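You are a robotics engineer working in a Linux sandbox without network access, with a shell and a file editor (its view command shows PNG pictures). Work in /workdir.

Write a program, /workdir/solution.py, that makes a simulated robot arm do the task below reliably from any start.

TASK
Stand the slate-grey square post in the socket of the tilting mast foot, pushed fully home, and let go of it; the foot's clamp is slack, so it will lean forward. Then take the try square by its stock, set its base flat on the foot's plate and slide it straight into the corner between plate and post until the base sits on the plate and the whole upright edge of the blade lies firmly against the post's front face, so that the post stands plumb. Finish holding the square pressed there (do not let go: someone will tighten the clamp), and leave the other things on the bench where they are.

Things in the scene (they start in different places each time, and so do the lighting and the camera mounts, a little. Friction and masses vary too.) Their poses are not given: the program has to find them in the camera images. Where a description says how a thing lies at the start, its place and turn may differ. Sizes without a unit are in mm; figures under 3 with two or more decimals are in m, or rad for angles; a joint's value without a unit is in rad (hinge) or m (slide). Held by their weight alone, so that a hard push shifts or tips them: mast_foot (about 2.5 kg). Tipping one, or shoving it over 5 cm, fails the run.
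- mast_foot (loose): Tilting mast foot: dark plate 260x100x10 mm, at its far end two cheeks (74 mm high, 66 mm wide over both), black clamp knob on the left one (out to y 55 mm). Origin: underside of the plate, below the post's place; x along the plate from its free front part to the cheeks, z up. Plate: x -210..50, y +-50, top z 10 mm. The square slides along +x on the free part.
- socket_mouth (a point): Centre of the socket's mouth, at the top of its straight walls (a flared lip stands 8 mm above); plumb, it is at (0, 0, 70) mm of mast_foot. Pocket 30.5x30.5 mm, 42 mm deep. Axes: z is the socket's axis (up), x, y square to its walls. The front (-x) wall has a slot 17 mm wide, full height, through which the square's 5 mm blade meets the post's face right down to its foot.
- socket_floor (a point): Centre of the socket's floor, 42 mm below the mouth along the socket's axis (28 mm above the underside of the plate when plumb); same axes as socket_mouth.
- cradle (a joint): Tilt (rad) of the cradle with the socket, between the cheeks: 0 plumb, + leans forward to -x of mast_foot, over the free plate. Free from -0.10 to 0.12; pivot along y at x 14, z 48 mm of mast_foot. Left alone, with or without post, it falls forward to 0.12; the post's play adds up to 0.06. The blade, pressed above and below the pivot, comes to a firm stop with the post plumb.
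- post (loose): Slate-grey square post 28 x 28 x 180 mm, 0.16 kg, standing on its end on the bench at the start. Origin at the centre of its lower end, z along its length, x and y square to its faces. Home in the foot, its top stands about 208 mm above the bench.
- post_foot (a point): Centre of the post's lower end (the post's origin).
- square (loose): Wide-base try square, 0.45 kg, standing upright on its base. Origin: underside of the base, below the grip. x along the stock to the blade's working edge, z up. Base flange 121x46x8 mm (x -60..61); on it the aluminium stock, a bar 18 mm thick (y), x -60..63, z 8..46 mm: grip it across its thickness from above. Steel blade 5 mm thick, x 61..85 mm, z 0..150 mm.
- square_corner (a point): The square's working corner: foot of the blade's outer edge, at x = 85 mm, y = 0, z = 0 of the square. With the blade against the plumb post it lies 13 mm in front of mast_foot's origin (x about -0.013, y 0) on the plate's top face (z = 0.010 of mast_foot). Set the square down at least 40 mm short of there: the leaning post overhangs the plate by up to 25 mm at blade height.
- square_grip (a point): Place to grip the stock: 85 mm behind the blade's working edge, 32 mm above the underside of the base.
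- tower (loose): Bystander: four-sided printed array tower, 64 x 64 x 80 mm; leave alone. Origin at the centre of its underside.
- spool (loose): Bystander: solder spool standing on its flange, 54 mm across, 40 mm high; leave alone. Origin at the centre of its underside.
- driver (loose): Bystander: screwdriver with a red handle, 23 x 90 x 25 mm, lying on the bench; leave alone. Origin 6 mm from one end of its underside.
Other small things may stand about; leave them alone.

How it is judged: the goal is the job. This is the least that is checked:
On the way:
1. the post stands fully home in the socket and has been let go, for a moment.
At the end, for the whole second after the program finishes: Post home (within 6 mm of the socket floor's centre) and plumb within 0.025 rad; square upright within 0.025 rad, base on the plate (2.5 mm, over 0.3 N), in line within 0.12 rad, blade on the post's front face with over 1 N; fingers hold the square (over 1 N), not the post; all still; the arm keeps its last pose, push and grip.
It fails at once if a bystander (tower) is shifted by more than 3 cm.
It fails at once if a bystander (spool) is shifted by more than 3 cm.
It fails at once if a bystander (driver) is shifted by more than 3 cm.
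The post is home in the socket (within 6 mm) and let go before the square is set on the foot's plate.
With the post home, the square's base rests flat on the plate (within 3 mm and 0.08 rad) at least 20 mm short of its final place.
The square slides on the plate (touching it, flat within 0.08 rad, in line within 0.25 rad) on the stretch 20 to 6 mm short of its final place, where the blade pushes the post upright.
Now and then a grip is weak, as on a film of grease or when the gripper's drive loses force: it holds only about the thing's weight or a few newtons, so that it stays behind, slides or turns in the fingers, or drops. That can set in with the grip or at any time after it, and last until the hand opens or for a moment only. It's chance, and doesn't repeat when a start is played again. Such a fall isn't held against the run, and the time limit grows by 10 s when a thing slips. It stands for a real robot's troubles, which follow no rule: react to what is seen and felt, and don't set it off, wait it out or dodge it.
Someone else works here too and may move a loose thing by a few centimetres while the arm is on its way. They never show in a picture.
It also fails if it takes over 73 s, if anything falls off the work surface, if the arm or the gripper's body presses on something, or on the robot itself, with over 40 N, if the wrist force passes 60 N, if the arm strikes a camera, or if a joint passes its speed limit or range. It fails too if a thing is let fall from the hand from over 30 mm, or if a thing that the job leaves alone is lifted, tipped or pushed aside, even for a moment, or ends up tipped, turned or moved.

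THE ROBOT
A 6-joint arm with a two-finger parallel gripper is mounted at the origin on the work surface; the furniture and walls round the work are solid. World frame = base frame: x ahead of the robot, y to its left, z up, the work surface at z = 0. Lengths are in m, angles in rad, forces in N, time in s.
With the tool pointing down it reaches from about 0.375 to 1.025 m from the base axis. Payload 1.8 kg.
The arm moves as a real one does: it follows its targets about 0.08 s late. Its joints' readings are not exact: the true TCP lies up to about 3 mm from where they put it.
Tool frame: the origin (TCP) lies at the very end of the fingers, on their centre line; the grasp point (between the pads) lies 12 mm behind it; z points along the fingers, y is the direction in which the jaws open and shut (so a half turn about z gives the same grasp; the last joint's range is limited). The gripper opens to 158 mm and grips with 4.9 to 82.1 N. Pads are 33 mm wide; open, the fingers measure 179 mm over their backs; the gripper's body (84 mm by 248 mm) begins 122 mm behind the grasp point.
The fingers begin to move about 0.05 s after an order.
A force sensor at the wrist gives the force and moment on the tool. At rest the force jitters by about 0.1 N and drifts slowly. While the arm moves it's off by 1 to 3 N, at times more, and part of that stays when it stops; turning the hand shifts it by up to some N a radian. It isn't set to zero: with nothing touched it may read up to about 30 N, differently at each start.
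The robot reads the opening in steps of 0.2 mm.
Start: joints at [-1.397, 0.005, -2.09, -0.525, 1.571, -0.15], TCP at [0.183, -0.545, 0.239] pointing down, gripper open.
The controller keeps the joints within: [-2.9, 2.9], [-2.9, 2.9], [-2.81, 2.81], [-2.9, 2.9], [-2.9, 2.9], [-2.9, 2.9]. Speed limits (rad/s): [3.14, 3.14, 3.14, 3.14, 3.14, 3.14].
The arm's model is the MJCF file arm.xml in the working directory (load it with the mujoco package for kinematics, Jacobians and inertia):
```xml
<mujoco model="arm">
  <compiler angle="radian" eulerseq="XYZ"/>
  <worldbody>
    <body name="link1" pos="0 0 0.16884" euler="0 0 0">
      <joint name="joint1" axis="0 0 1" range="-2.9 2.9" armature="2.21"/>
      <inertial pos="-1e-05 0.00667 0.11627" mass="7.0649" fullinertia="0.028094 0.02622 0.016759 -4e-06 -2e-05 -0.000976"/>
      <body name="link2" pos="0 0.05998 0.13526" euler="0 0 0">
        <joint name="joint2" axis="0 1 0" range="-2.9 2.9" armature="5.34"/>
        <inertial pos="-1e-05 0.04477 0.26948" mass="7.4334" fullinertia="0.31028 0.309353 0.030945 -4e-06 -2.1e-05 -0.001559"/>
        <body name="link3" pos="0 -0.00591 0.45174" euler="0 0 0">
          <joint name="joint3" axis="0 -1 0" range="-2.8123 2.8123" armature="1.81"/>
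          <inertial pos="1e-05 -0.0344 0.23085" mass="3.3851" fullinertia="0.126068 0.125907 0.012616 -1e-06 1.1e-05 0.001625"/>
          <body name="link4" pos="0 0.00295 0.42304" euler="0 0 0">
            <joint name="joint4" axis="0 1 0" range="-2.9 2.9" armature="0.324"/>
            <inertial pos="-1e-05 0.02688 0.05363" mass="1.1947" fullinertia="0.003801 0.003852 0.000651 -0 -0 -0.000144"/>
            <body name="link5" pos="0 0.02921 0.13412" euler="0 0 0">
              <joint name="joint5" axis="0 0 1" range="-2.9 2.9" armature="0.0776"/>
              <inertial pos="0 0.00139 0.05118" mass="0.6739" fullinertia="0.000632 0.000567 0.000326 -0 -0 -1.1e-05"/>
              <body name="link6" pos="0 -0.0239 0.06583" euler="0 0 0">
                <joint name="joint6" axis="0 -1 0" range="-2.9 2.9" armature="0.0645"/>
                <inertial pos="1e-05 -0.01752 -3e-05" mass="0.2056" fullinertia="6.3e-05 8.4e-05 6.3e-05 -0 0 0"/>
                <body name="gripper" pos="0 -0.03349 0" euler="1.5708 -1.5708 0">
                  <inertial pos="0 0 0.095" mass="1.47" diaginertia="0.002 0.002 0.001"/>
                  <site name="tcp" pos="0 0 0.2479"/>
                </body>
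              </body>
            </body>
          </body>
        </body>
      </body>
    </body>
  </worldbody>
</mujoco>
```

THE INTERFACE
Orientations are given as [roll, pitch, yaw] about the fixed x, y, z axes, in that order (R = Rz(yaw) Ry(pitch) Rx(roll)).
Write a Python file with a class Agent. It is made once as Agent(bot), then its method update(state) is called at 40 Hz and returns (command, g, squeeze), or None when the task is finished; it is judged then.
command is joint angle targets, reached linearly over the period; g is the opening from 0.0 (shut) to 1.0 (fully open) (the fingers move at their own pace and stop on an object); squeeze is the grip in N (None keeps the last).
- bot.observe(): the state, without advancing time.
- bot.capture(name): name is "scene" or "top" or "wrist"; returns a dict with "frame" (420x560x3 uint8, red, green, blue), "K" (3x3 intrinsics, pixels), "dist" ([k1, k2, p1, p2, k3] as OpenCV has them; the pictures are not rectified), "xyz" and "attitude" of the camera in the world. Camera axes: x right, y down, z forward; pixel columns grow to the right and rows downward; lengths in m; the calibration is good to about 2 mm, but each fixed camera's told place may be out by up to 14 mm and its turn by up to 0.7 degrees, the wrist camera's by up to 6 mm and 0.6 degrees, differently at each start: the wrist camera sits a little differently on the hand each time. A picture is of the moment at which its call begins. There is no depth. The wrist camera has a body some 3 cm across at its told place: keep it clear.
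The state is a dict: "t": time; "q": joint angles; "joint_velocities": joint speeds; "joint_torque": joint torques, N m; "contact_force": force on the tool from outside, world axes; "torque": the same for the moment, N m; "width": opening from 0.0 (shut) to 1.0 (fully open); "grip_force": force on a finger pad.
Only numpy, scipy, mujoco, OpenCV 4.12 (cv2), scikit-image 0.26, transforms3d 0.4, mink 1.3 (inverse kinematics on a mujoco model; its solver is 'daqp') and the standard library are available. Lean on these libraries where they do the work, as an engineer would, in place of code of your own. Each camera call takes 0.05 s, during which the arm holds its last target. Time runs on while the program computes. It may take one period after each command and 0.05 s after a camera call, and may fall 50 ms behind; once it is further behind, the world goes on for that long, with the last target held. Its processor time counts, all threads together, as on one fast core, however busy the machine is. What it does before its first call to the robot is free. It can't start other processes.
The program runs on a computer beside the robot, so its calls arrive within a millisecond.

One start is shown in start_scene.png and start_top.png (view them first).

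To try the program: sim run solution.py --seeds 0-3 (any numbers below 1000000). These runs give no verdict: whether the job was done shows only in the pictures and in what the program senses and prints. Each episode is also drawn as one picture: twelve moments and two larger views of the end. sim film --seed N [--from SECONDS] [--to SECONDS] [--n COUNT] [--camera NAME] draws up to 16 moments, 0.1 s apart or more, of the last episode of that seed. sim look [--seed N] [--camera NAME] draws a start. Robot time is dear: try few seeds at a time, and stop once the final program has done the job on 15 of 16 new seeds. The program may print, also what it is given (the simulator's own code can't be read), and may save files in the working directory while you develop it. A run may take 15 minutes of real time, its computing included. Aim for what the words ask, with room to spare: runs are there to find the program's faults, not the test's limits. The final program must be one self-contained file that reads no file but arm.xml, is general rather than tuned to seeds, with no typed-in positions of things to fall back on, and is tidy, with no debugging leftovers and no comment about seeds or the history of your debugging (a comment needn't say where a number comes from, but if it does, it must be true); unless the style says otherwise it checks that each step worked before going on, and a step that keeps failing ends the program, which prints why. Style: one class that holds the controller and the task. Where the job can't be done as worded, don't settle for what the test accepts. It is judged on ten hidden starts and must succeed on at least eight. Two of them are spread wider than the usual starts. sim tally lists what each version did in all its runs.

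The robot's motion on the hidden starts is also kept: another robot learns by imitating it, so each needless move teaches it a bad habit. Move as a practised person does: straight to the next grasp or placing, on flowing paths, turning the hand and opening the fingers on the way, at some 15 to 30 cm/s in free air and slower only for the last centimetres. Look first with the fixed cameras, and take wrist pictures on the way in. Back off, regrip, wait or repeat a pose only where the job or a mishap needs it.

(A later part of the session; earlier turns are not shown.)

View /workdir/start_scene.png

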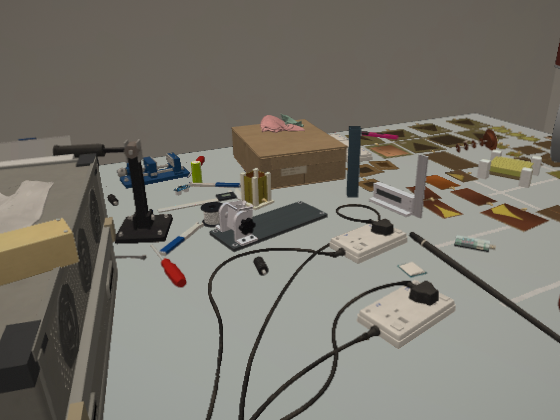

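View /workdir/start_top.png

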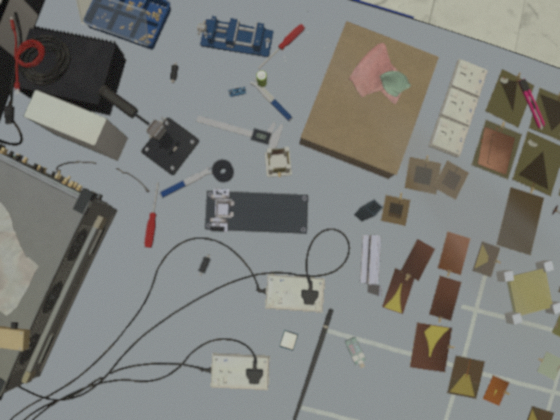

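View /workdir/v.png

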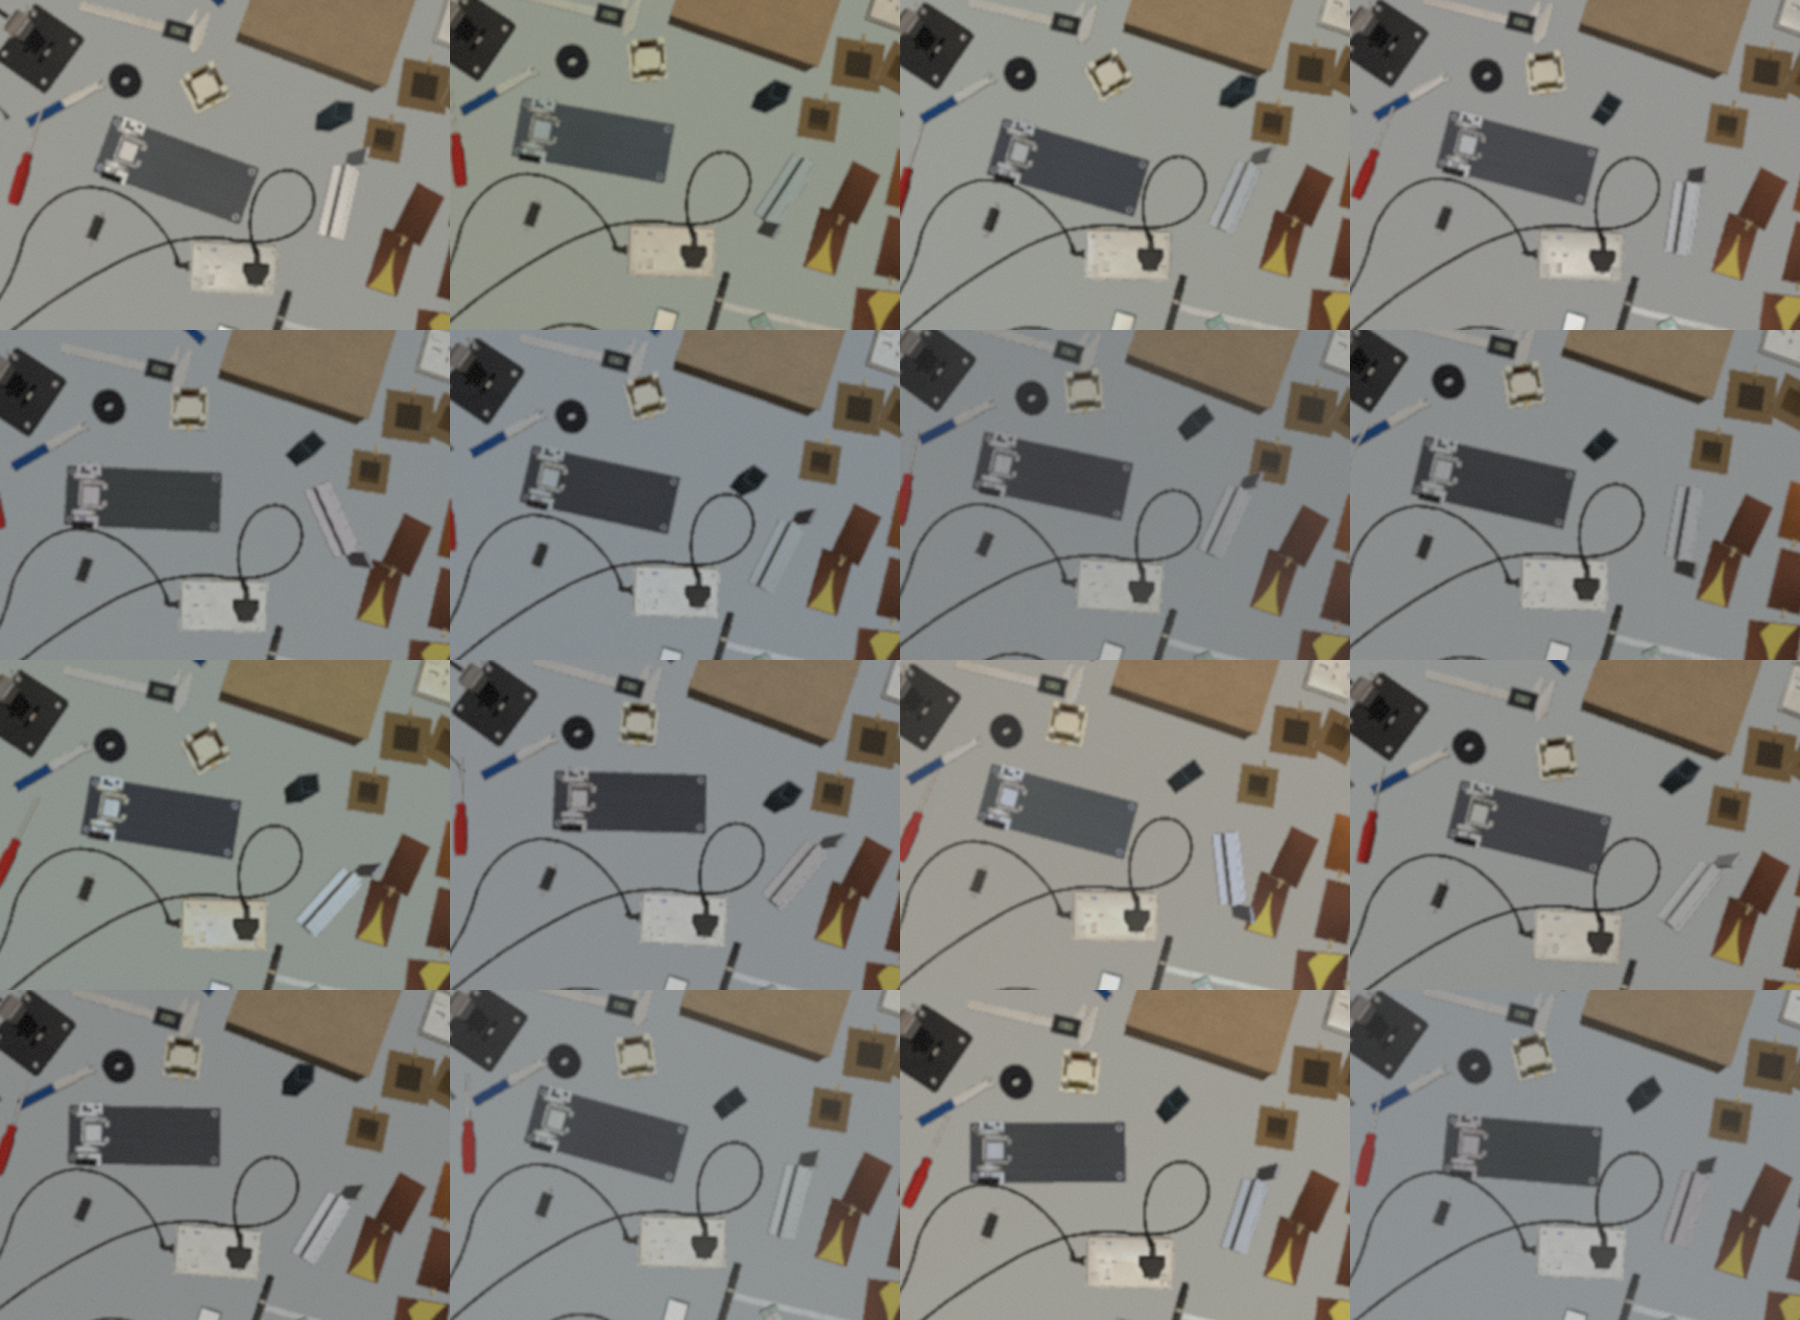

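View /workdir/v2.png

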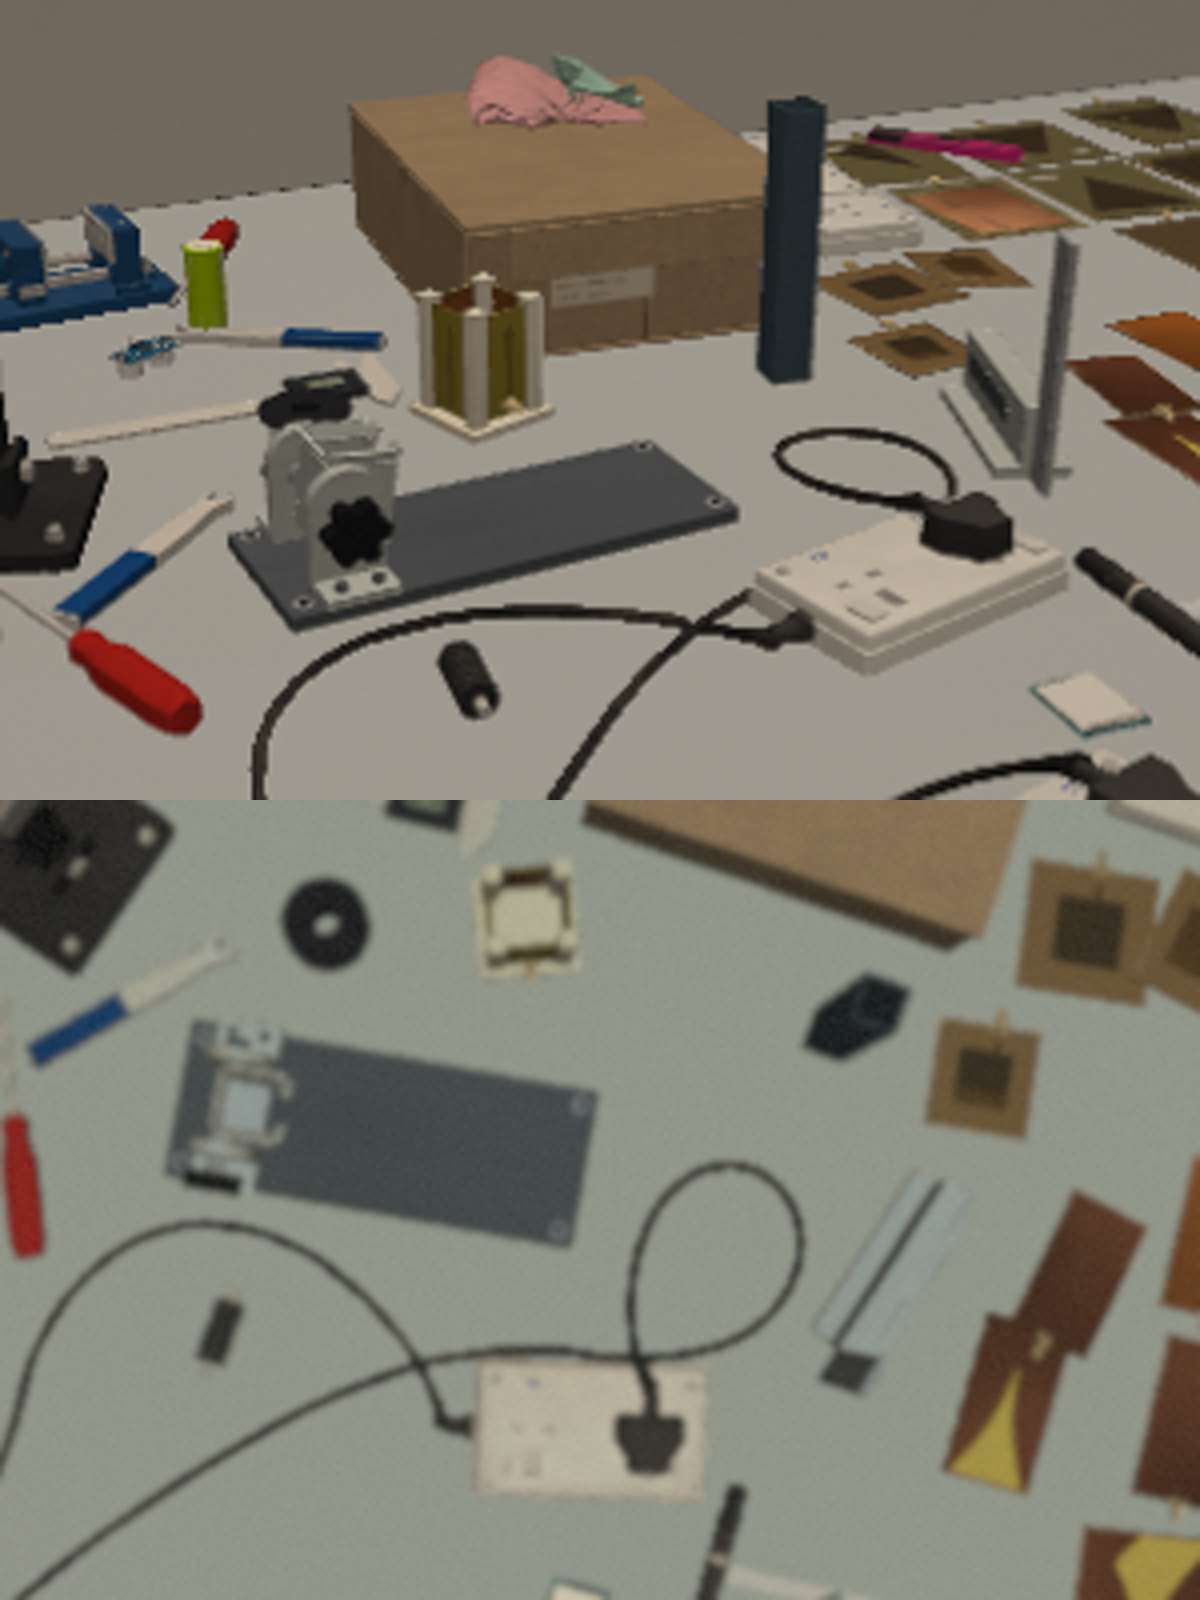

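```bash
cd /workdir; mkdir -p dev; mv cap.py dev/; cat > dev/survey.py <<'E'
import numpy as np, pickle, time, os, mujoco, mink
from scipy.spatial.transform import Rotation as Rot
class Agent:
    def __init__(s,bot):
        s.bot=bot
        s.m=mujoco.MjModel.from_xml_path('arm.xml'); s.c=mink.Configuration(s.m)
        s.task=mink.FrameTask('tcp','site',1,1); s.g=s.run(); s.log=[]; s.pics=[]; s.w=1.0
    def fk(s,q):
        s.c.update(q); return s.c.get_transform_frame_to_world('tcp','site').as_matrix()
    def ik(s,p):
        T=np.eye(4);T[:3,3]=p[:3];T[:3,:3]=Rot.from_euler('xyz',[np.pi,0,p[3]]).as_matrix()
        s.c.update(s.q); s.task.set_target(mink.SE3.from_matrix(T))
        for i in range(3): s.c.integrate_inplace(mink.solve_ik(s.c,[s.task],1.0,'daqp',1e-9),1.0)
        s.q=s.c.q.copy(); return s.q
    def update(s,st):
        s.st=st
        r=next(s.g,None)
        if r is None:
            pickle.dump((s.pics,s.log),open(f'caps/s_{time.time_ns()}.pkl','wb')); return None
        s.log.append((st,r)); return r,s.w,None
    def cap(s,n):
        st=s.bot.observe(); d=s.bot.capture(n); d['name']=n; d['st']=st; s.pics.append(d)
    def go(s,p,T,mode=0):
        p=np.array(p);p0=s.p;t=0;n=0
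        while t<T:
            n+=1
            dt=.025
            if mode==2 and n in (30,31): dt=.05
            t+=dt;u=min(t/T,1);s.p=p0+(p-p0)*u**3*(10-15*u+6*u*u)
            yield s.ik(s.p)
            if mode and n==30: s.cap('wrist')
        for i in range(8): yield s.q
        s.cap('wrist')
    def run(s):
        s.q=s.st['q'].copy();T=s.fk(s.q);print(T.round(3))
        s.p=np.r_[T[:3,3],np.arctan2(T[1,0],T[0,0])];y0=s.p[3]
        for n in ('scene','top','wrist'): s.cap(n)
        c=s.pics[-1];off=c['xyz']-T[:3,3];print(T[:3,:3].T@off)
        b=y0-np.arctan2(off[1],off[0]);print(b)
        s.w=.5
        yield from s.go([.5,-.05,.24,b-.2],2.2,1)
        yield from s.go([.63,.0,.24,b+1.0],1.2)
        yield from s.go([.61,.2,.22,b+1.4],1.5,2)
        yield from s.go([.61,.33,.16,b+1.4],1.2)
        s.w=.18
        yield from s.go([.58,.3,.14,b-.2],1.5)
E
sim run dev/survey.py --seeds 0-3 | cut -c1-200; python -c "
import pickle,glob,cv2,numpy as np
P,L=pickle.load(open(sorted(glob.glob('caps/s_*'))[0],'rb'))
a=[p['frame'][:,:,::-1] for p in P[1:]]
cv2.imwrite('v.png',np.vstack([np.hstack(a[i:i+3]) for i in (0,3,6)]))"
```

View /workdir/v.png

```text
seed 0: ran (10.47 s)
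  peaks (forces smoothed over 0.04 s; joint_speed as a share of its limit): {'wrist_N': 10.57, 'joint_speed': 0.62}
  printed:
    [[ 0.318 -0.948 -0.001  0.183]
     [-0.948 -0.318  0.007 -0.543]
     [-0.007 -0.001 -1.     0.237]
     [ 0.     0.     0.     1.   ]]
    [ 0.07115518 -0.0143839  -0.22804608]
    -0.1921599093259676
seed 1: ran (10.47 s)
  peaks (forces smoothed over 0.04 s; joint_speed as a share of its limit): {'wrist_N': 10.57, 'joint_speed': 0.62}
  printed:
    [[ 0.318 -0.948 -0.001  0.183]
     [-0.948 -0.318  0.007 -0.543]
     [-0.007 -0.001 -1.     0.237]
     [ 0.     0.     0.     1.   ]]
    [ 0.07115546 -0.01438176 -0.22805028]
    -0.1921248271636935
seed 2: ran (10.47 s)
  peaks (forces smoothed over 0.04 s; joint_speed as a share of its limit): {'wrist_N': 10.57, 'joint_speed': 0.62}
  printed:
    [[ 0.318 -0.948 -0.001  0.183]
     [-0.948 -0.318  0.007 -0.543]
     [-0.007 -0.001 -1.     0.237]
     [ 0.     0.     0.     1.   ]]
    [ 0.07115357 -0.01437194 -0.22805427]
    -0.19200742780615165
seed 3: ran (10.47 s)
  peaks (forces smoothed over 0.04 s; joint_speed as a share of its limit): {'wrist_N': 10.57, 'joint_speed': 0.62}; upsets: ['post was moved 25 mm at 3.1 s']
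  printed:
    [[ 0.318 -0.948 -0.001  0.183]
     [-0.948 -0.318  0.007 -0.543]
     [-0.007 -0.001 -1.     0.237]
     [ 0.     0.     0.     1.   ]]
    [ 0.07115533 -0.01437845 -0.22805032]
    -0.1920677639009174
seed 0 drawn, picture: /workdir/pics/film_6_0.png
seed 1 drawn, picture: /workdir/pics/film_6_1.png
seed 2 drawn, picture: /workdir/pics/film_6_2.png
seed 3 drawn, picture: /workdir/pics/film_6_3.png
4 run
```

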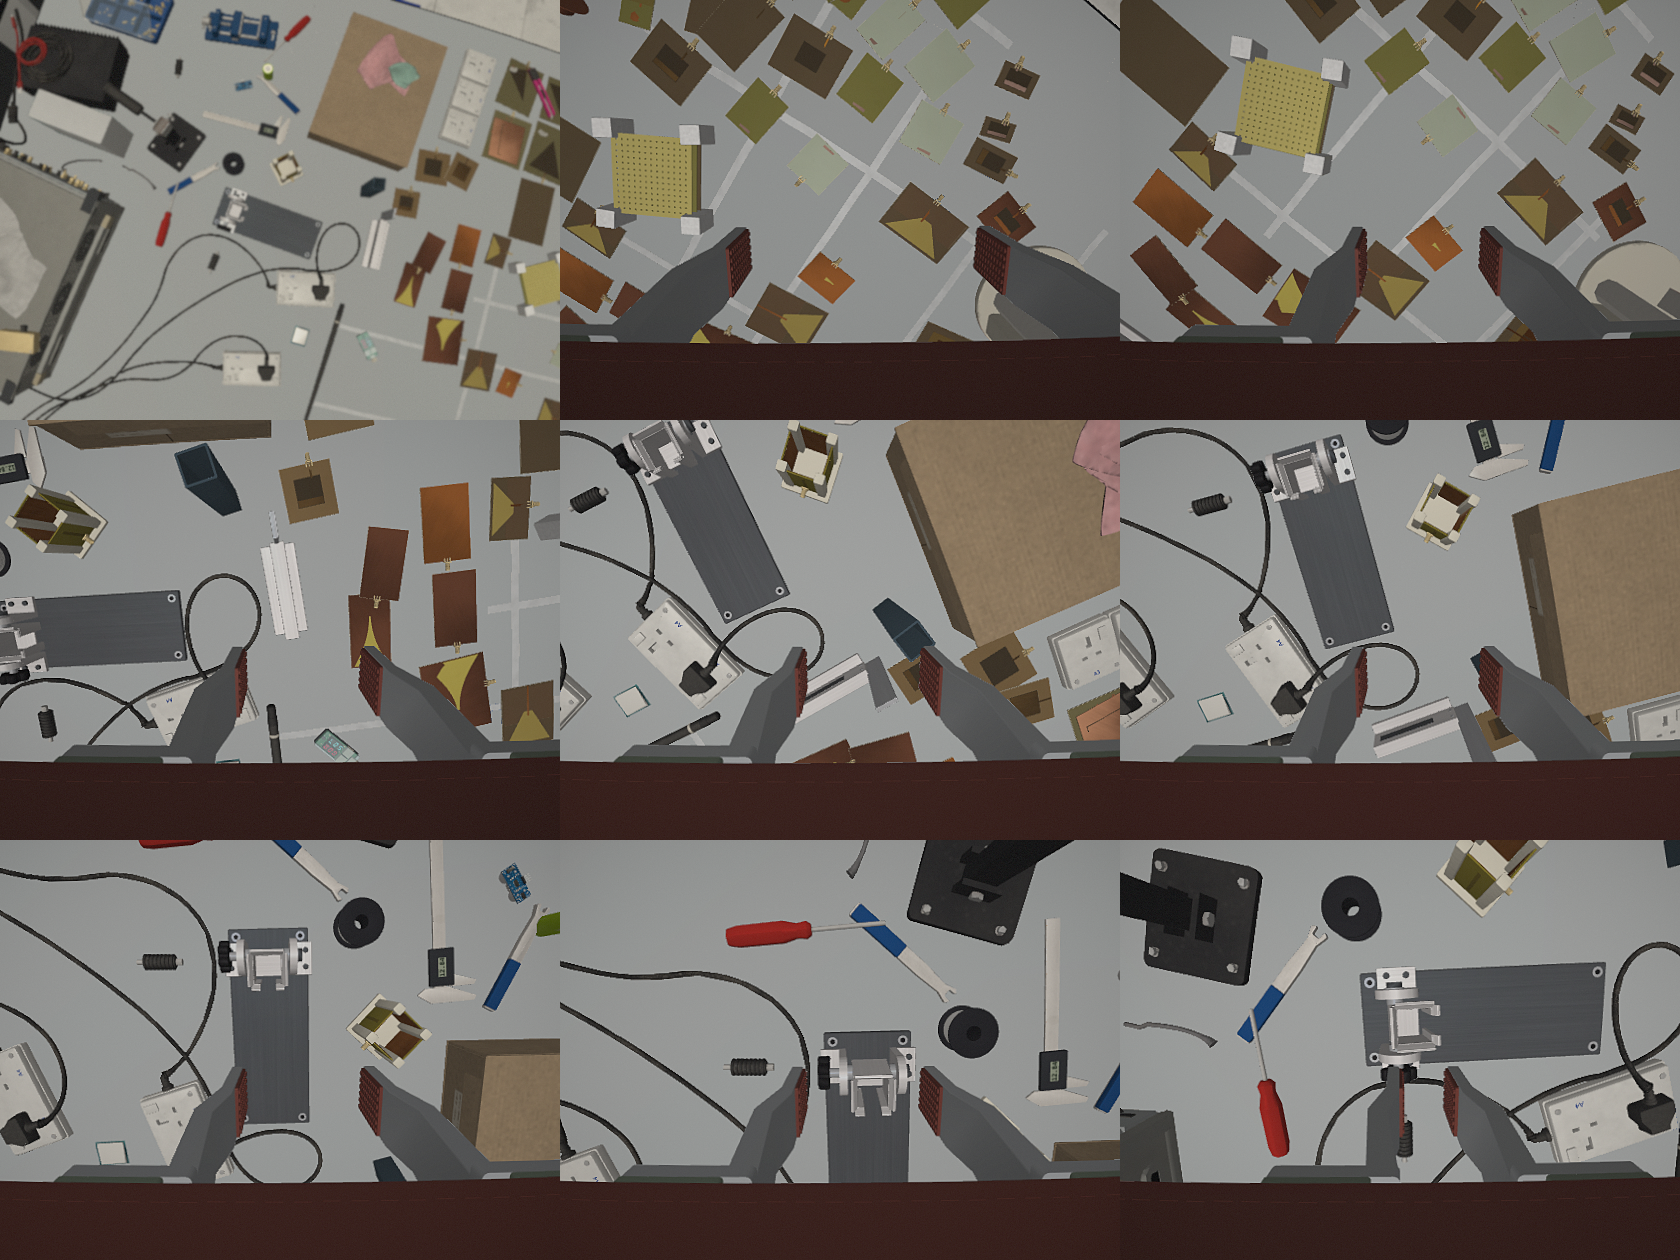

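```bash
cd /workdir; cat > dev/a.py <<'E'
import pickle,glob,cv2,numpy as np,mujoco
from scipy.spatial.transform import Rotation as Rot
F=sorted(glob.glob('caps/s_*'))
m=mujoco.MjModel.from_xml_path('arm.xml');d=mujoco.MjData(m)
def fk(q):
    d.qpos[:]=q;mujoco.mj_kinematics(m,d);return d.site_xpos[0].copy(),d.site_xmat[0].reshape(3,3).copy()
P,L=pickle.load(open(F[0],'rb'))
for p in P[2:]:
    x,R=fk(p['st']['q']);print(round(p['st']['t'],3),(R.T@(p['xyz']-x)).round(4),Rot.from_matrix(R.T@Rot.from_euler('xyz',p['attitude']).as_matrix()).as_euler('xyz').round(4),p['st']['width'])
for i in list(range(0,110,3))+list(range(170,200))+[-1]:
    st,r=L[i];x,R=fk(st['q']);c,_=fk(r);print(i,round(st['t'],3),x.round(4),c.round(4),st['joint_velocities'][0].round(3),st['contact_force'].round(1),round(st['width'],3))
def z(im,x,y,w=130,h=130,f=4): return cv2.resize(im[y:y+h,x:x+w,::-1],None,fx=f,fy=f,interpolation=cv2.INTER_CUBIC)
cv2.imwrite('v.png',np.vstack([np.hstack([z(P[4]['frame'],140,5),z(P[4]['frame'],220,90),z(P[7]['frame'],205,70)]),np.hstack([z(P[8]['frame'],240,170),z(P[9]['frame'],220,120),z(P[5]['frame'],240,170)]),np.hstack([z(P[9]['frame'],245,210),z(P[6]['frame'],240,215),z(P[0]['frame'],290,100)])]))
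E
python dev/a.py
```

View /workdir/v.png

View /workdir/pics/film_6_0.png

```text
0.1 [ 0.0711 -0.0144 -0.228 ] [-2.109e-01  9.000e-04  1.571e+00] 1.000418039016975
0.9 [ 0.0711 -0.0144 -0.228 ] [-2.109e-01  9.000e-04  1.571e+00] 0.5002090195084875
2.625 [ 0.0711 -0.0144 -0.228 ] [-2.109e-01  9.000e-04  1.571e+00] 0.5002090195084875
4.1 [ 0.0711 -0.0144 -0.228 ] [-2.109e-01  9.000e-04  1.571e+00] 0.5002090195084875
4.9 [ 0.0711 -0.0144 -0.228 ] [-2.109e-01  9.000e-04  1.571e+00] 0.5002090195084875
5.875 [ 0.0711 -0.0144 -0.228 ] [-2.109e-01  9.000e-04  1.571e+00] 0.5002090195084875
7.35 [ 0.0711 -0.0144 -0.228 ] [-2.109e-01  9.000e-04  1.571e+00] 0.5002090195084875
9.125 [ 0.0711 -0.0144 -0.228 ] [-2.109e-01  9.000e-04  1.571e+00] 0.1798074486952116
0 0.0 [ 0.1826 -0.543   0.2371] [ 0.1826 -0.543   0.2371] -0.002 [ 2.2  4.1 -6.9] 1.0
3 0.225 [ 0.1825 -0.5429  0.2373] [ 0.1829 -0.5426  0.2371] -0.002 [ 2.3  3.8 -7.7] 0.986
6 0.3 [ 0.1828 -0.5433  0.2388] [ 0.184  -0.5408  0.2371] 0.004 [ 2.2  3.9 -6.3] 0.883
9 0.375 [ 0.1824 -0.5431  0.2392] [ 0.1865 -0.5369  0.2371] 0.007 [ 1.   3.4 -6. ] 0.748
12 0.45 [ 0.1839 -0.5394  0.2382] [ 0.1907 -0.5304  0.2371] 0.091 [ 1.7  3.2 -6.7] 0.607
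15 0.525 [ 0.1877 -0.533   0.2375] [ 0.1969 -0.5209  0.2372] 0.144 [ 1.3  3.3 -8. ] 0.522
18 0.6 [ 0.1937 -0.524   0.2374] [ 0.2051 -0.5081  0.2373] 0.221 [ 0.9  2.9 -7. ] 0.505
21 0.675 [ 0.2019 -0.5119  0.2376] [ 0.2155 -0.492   0.2374] 0.294 [ 0.3  3.6 -6.7] 0.501
24 0.75 [ 0.2123 -0.4968  0.238 ] [ 0.2279 -0.4727  0.2375] 0.377 [ 0.3  2.6 -6.4] 0.5
27 0.825 [ 0.2246 -0.4792  0.239 ] [ 0.2423 -0.4503  0.2376] 0.461 [ 0.6  2.9 -6.9] 0.5
30 0.9 [ 0.239  -0.4587  0.2401] [ 0.2584 -0.4253  0.2378] 0.559 [ 1.   2.5 -6.9] 0.5
33 1.025 [ 0.2563 -0.4313  0.2406] [ 0.276  -0.398   0.2379] 0.249 [-0.4 -1.7 -6.7] 0.5
36 1.1 [ 0.2721 -0.4079  0.2405] [ 0.2948 -0.3688  0.2381] 0.89 [ 3.1  4.1 -7.6] 0.5
39 1.175 [ 0.2899 -0.3792  0.2407] [ 0.3144 -0.3383  0.2383] 0.793 [-0.7  1.7 -6.9] 0.5
42 1.25 [ 0.3108 -0.348   0.241 ] [ 0.3345 -0.307   0.2385] 0.996 [ 3.1  5.1 -7. ] 0.5
45 1.325 [ 0.3302 -0.3175  0.2416] [ 0.3548 -0.2755  0.2387] 1.022 [ 0.   3.1 -7.2] 0.5
48 1.4 [ 0.3512 -0.2853  0.2419] [ 0.3748 -0.2444  0.2388] 1.08 [ 2.3  6.3 -7.5] 0.5
51 1.475 [ 0.3712 -0.2542  0.2423] [ 0.3942 -0.2143  0.239 ] 1.092 [ 1.9  4.3 -6.7] 0.5
54 1.55 [ 0.3908 -0.2232  0.2425] [ 0.4127 -0.1857  0.2392] 1.054 [ 3.3  4.7 -6.4] 0.5
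57 1.625 [ 0.4074 -0.192   0.2413] [ 0.4298 -0.1591  0.2393] 1.024 [ 2.1  6.4 -5.7] 0.5
60 1.7 [ 0.4227 -0.164   0.2398] [ 0.4453 -0.1349  0.2395] 0.918 [ 1.6  4.2 -7.5] 0.5
63 1.775 [ 0.4383 -0.1386  0.2397] [ 0.4591 -0.1136  0.2396] 0.818 [ 2.   6.4 -7.4] 0.5
66 1.85 [ 0.4525 -0.1169  0.2401] [ 0.4708 -0.0953  0.2397] 0.705 [ 3.1  4.6 -7.3] 0.5
69 1.925 [ 0.4647 -0.0978  0.2402] [ 0.4805 -0.0803  0.2398] 0.581 [ 3.5  5.4 -7. ] 0.5
72 2.0 [ 0.4748 -0.082   0.2401] [ 0.488  -0.0686  0.2399] 0.464 [ 2.4  4.8 -6.8] 0.5
75 2.075 [ 0.4828 -0.0694  0.2401] [ 0.4935 -0.0601  0.2399] 0.349 [ 2.3  4.9 -7.2] 0.5
78 2.15 [ 0.4889 -0.0601  0.2401] [ 0.4971 -0.0545  0.24  ] 0.247 [ 1.6  5.5 -7.5] 0.5
81 2.225 [ 0.4937 -0.0542  0.2403] [ 0.4991 -0.0514  0.24  ] 0.145 [ 1.6  4.9 -6.8] 0.5
84 2.3 [ 0.497  -0.051   0.2404] [ 0.4999 -0.0502  0.24  ] 0.075 [ 1.9  5.1 -6.7] 0.5
87 2.375 [ 0.4985 -0.0498  0.2402] [ 0.5  -0.05  0.24] 0.02 [ 1.8  4.1 -7.2] 0.5
90 2.45 [ 0.499  -0.0498  0.24  ] [ 0.5  -0.05  0.24] -0.002 [ 1.6  4.3 -7.3] 0.5
93 2.525 [ 0.4993 -0.0499  0.2399] [ 0.5  -0.05  0.24] 0.003 [ 1.5  3.8 -7.2] 0.5
96 2.6 [ 0.4995 -0.0499  0.2399] [ 0.5  -0.05  0.24] -0.002 [ 1.7  4.  -7. ] 0.5
99 2.725 [ 0.4998 -0.05    0.2399] [ 0.5003 -0.0499  0.24  ] -0.001 [ 1.6  4.1 -7.5] 0.5
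102 2.8 [ 0.5    -0.05    0.2399] [ 0.5021 -0.0492  0.24  ] 0.003 [ 1.7  4.  -7.3] 0.5
105 2.875 [ 0.5013 -0.0497  0.24  ] [ 0.5063 -0.0476  0.24  ] 0.042 [ 1.1  3.4 -7.2] 0.5
108 2.95 [ 0.5049 -0.0483  0.2401] [ 0.5135 -0.0448  0.24  ] 0.081 [ 1.2  3.9 -6.6] 0.5
170 4.55 [0.6302 0.0146 0.24  ] [0.6272 0.0283 0.2372] 0.189 [ 2.7  3.3 -6.5] 0.5
171 4.575 [0.6298 0.0177 0.2398] [0.6267 0.0326 0.2367] 0.21 [ 2.1  2.7 -6.4] 0.5
172 4.6 [0.629  0.0213 0.2394] [0.6263 0.0372 0.2363] 0.232 [ 2.3  2.9 -6.1] 0.5
173 4.625 [0.628  0.0252 0.2385] [0.6258 0.042  0.2358] 0.253 [ 2.1  2.1 -6.6] 0.5
174 4.65 [0.6271 0.0294 0.2376] [0.6253 0.047  0.2353] 0.273 [ 2.   2.7 -7.3] 0.5
175 4.675 [0.6262 0.0339 0.2367] [0.6248 0.0523 0.2348] 0.291 [ 1.4  2.1 -7.5] 0.5
176 4.7 [0.6255 0.0386 0.2359] [0.6242 0.0578 0.2342] 0.306 [ 1.2  2.1 -7.2] 0.5
177 4.725 [0.6249 0.0435 0.2353] [0.6237 0.0635 0.2337] 0.321 [ 1.8  2.8 -7.6] 0.5
178 4.75 [0.6244 0.0487 0.235 ] [0.6231 0.0693 0.2331] 0.338 [ 1.1  1.8 -6.8] 0.5
179 4.775 [0.6239 0.0541 0.2348] [0.6225 0.0753 0.2325] 0.353 [ 0.9  2.  -7. ] 0.5
180 4.8 [0.6234 0.0597 0.2347] [0.6219 0.0814 0.2319] 0.365 [ 1.4  2.6 -7.6] 0.5
181 4.825 [0.623  0.0655 0.2346] [0.6212 0.0875 0.2312] 0.374 [ 1.9  3.1 -7.7] 0.5
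182 4.85 [0.6225 0.0714 0.2345] [0.6206 0.0938 0.2306] 0.383 [ 1.9  2.3 -7.5] 0.5
183 4.875 [0.6219 0.0774 0.2345] [0.6194 0.1062 0.2294] 0.39 [ 1.8  2.4 -7.3] 0.5
184 4.9 [0.6213 0.0835 0.2345] [0.6181 0.1186 0.2281] 0.402 [ 1.9  2.4 -6.7] 0.5
185 4.975 [0.6198 0.1054 0.234 ] [0.6175 0.1247 0.2275] 0.392 [ 2.5  8.8 -6.5] 0.5
186 5.0 [0.6187 0.1108 0.2334] [0.6169 0.1307 0.2269] 0.312 [ 1.2  8.6 -6.7] 0.5
187 5.025 [0.6181 0.1136 0.2327] [0.6163 0.1365 0.2263] 0.289 [ 0.5  0.2 -7. ] 0.5
188 5.05 [0.6179 0.1182 0.232 ] [0.6158 0.1422 0.2258] 0.352 [ 2.  -1.4 -6.7] 0.5
189 5.075 [0.6174 0.1247 0.2311] [0.6152 0.1477 0.2252] 0.437 [ 3.7 -0.2 -7.3] 0.5
190 5.1 [0.616  0.1322 0.2298] [0.6147 0.153  0.2247] 0.457 [ 1.6  3.6 -7.5] 0.5
191 5.125 [0.6141 0.1396 0.2284] [0.6142 0.158  0.2242] 0.43 [-0.8  5.8 -7.9] 0.5
192 5.15 [0.6126 0.1457 0.2271] [0.6137 0.1628 0.2237] 0.369 [-1.4  5.5 -8.4] 0.5
193 5.175 [0.6116 0.1508 0.2259] [0.6133 0.1674 0.2233] 0.314 [ 0.8  4.  -7.9] 0.5
194 5.2 [0.6109 0.1551 0.2249] [0.6128 0.1717 0.2228] 0.294 [ 1.7  2.7 -8.1] 0.5
195 5.225 [0.6101 0.1594 0.224 ] [0.6124 0.1756 0.2224] 0.296 [ 2.5  1.6 -7.5] 0.5
196 5.25 [0.6095 0.1642 0.2233] [0.6121 0.1793 0.2221] 0.308 [ 1.4  1.4 -7.1] 0.5
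197 5.275 [0.6089 0.1692 0.2227] [0.6117 0.1827 0.2217] 0.304 [ 1.3  3.2 -7.7] 0.5
198 5.3 [0.6085 0.1739 0.2224] [0.6114 0.1857 0.2214] 0.276 [ 1.7  4.5 -7.8] 0.5
199 5.325 [0.6084 0.1781 0.2222] [0.6112 0.1884 0.2212] 0.241 [ 0.8  5.  -8. ] 0.5
-1 9.1 [0.5801 0.3018 0.1399] [0.58 0.3  0.14] -0.019 [ 1.4  4.1 -7. ] 0.18
```

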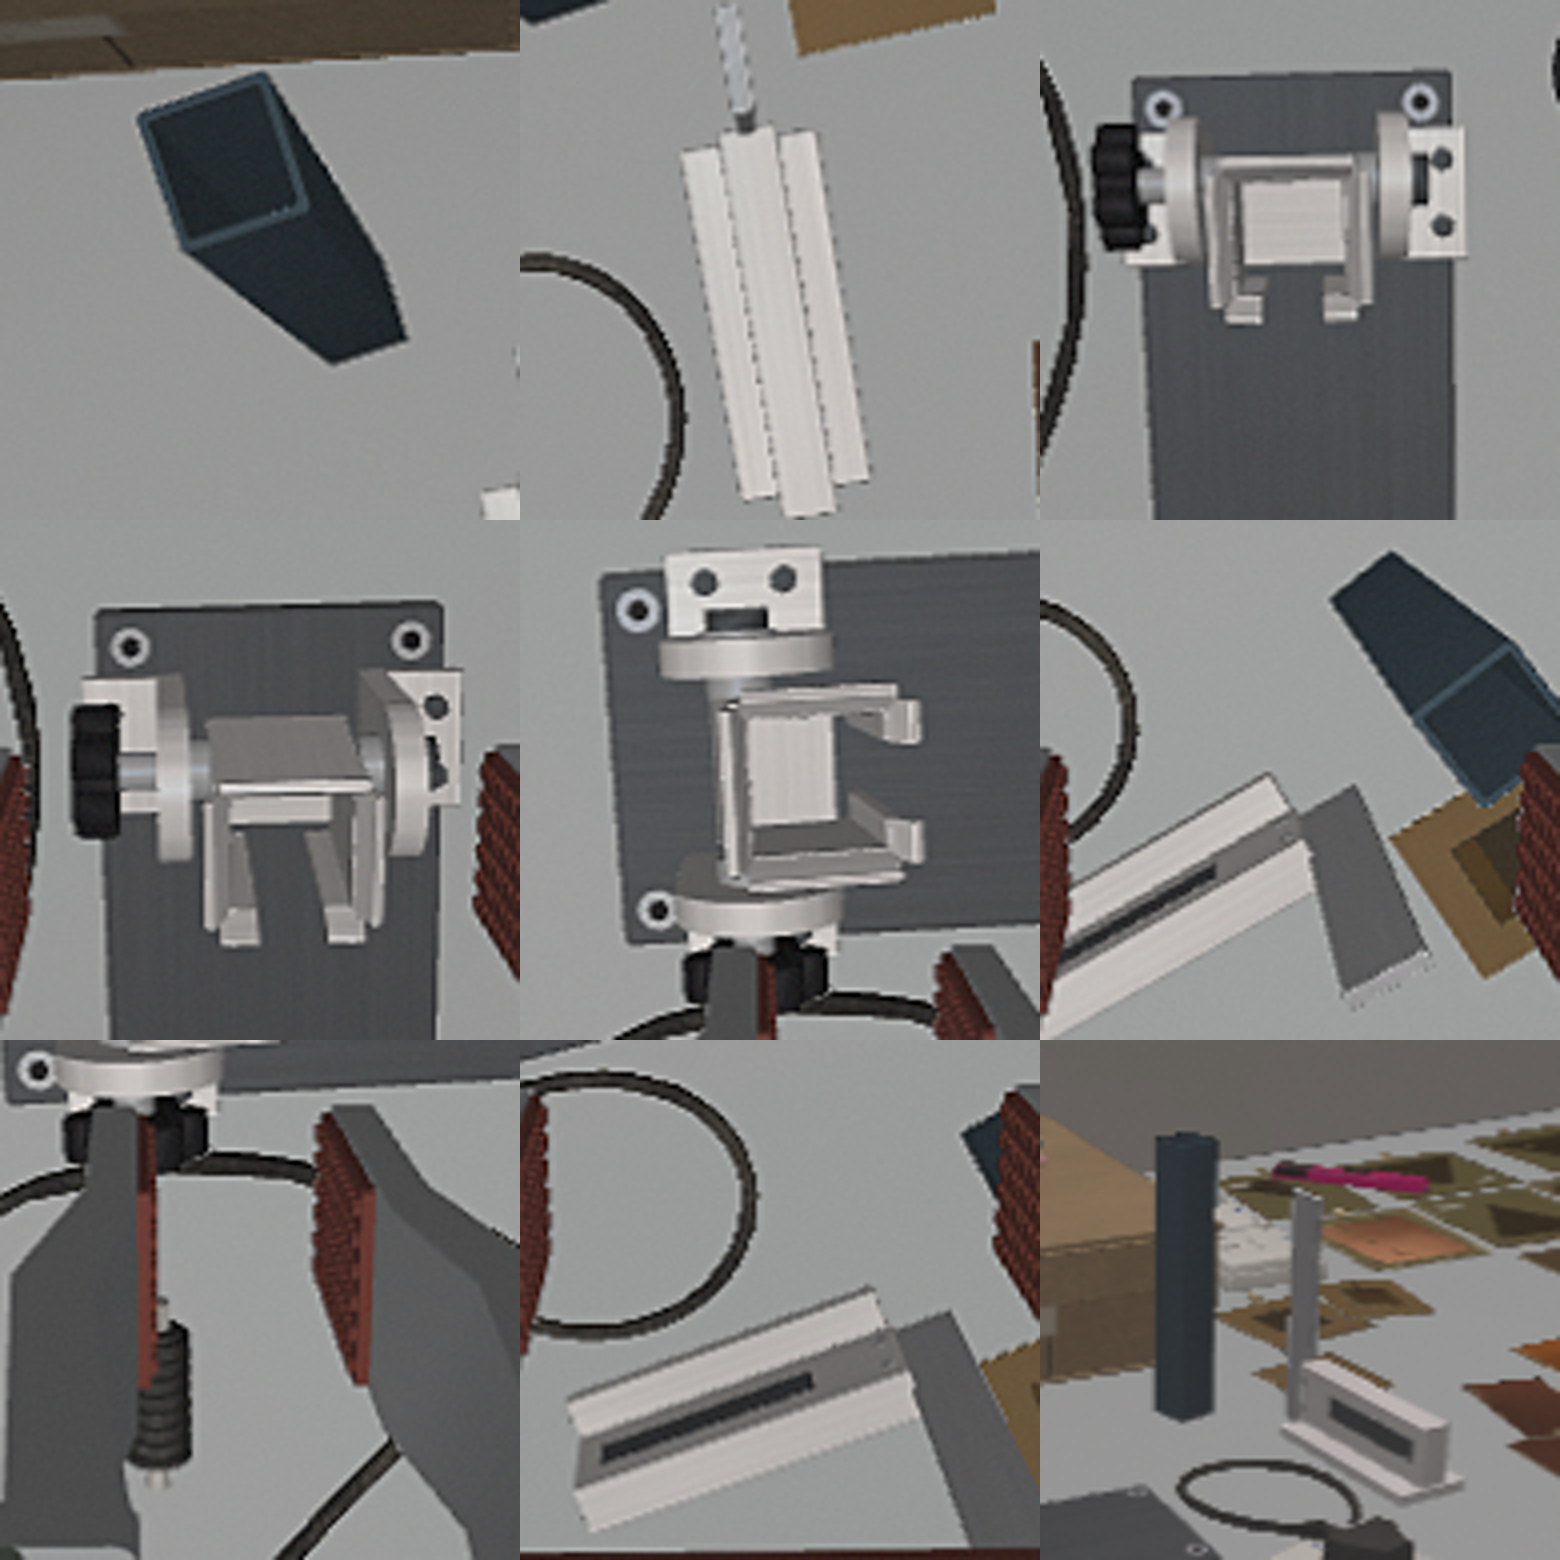

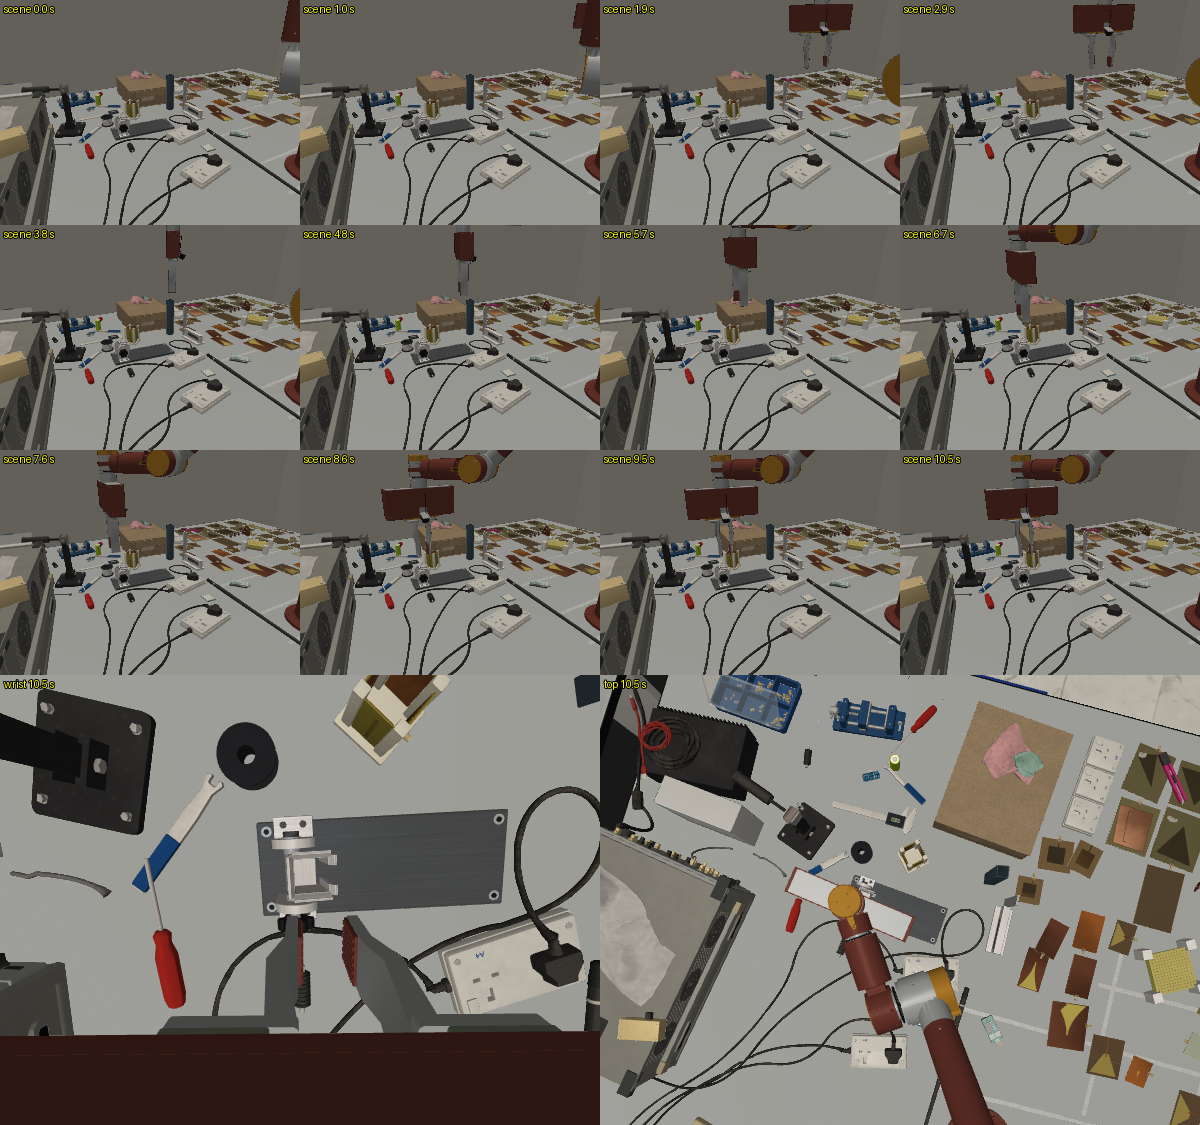

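```bash
cd /workdir; mkdir -p looks; for s in $(seq 0 47); do for c in top scene; do f=$(sim look --seed $s --camera $c | awk '{print $2}'); mv $f looks/${c}_$s.png; done; done; rm pics/look_*
cat > dev/mkset.py <<'E'
import pickle,glob,cv2,numpy as np
from scipy.spatial.transform import Rotation as Rot
P,L=pickle.load(open(sorted(glob.glob('caps/s_*'))[0],'rb'))
sift=cv2.SIFT_create(contrastThreshold=0.01);out=[]
for s in range(48):
    d={}
    for ref in P[:2]:
        n=ref['name'];im=cv2.imread(f'looks/{n}_{s}.png')[:,:,::-1].copy();K=np.array(ref['K']);D=np.array(ref['dist'])
        k0,d0=sift.detectAndCompute(ref['frame'],None);k1,d1=sift.detectAndCompute(im,None)
        m=[a for a,b in cv2.BFMatcher().knnMatch(d0,d1,k=2) if a.distance<.75*b.distance]
        u0=np.array([k0[a.queryIdx].pt for a in m]);u1=np.array([k1[a.trainIdx].pt for a in m])
        R=Rot.from_euler('xyz',ref['attitude']).as_matrix();r=np.c_[cv2.undistortPoints(u0[:,None],K,D)[:,0],np.ones(len(u0))]@R.T
        ok=r[:,2]<-.15;X=ref['xyz']+r*(-ref['xyz'][2]/r[:,2:])
        rv=cv2.Rodrigues(R.T)[0];tv=(-R.T@ref['xyz'])[:,None].copy()
        from scipy.optimize import least_squares
        x0=np.r_[rv.ravel(),tv.ravel()]
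        f=lambda x:np.r_[(cv2.projectPoints(X[ok],x[:3],x[3:],K,D)[0][:,0]-u1[ok]).ravel(),(x-x0)*20]
        x=least_squares(f,x0,loss='soft_l1').x;x=least_squares(f,x,loss='cauchy').x
        R1=cv2.Rodrigues(x[:3])[0].T
        d[n]=dict(frame=im,K=K,dist=D,xyz=-R1@x[3:],attitude=Rot.from_matrix(R1).as_euler('xyz'))
    out.append(d)
pickle.dump(out,open('looks/set.pkl','wb'))
print([o['scene']['xyz'].round(3) for o in out[:5]])
cv2.imwrite('v.png',np.vstack([np.hstack([o['scene']['frame'][110:270,180:460,::-1] for o in out[i:i+6]]) for i in range(0,48,6)]))
E
python dev/mkset.py
```

View /workdir/v.png

```text
[array([-0.124,  0.757,  0.474]), array([-0.114,  0.776,  0.487]), array([-0.127,  0.75 ,  0.49 ]), array([-0.122,  0.763,  0.495]), array([-0.113,  0.776,  0.501])]
```

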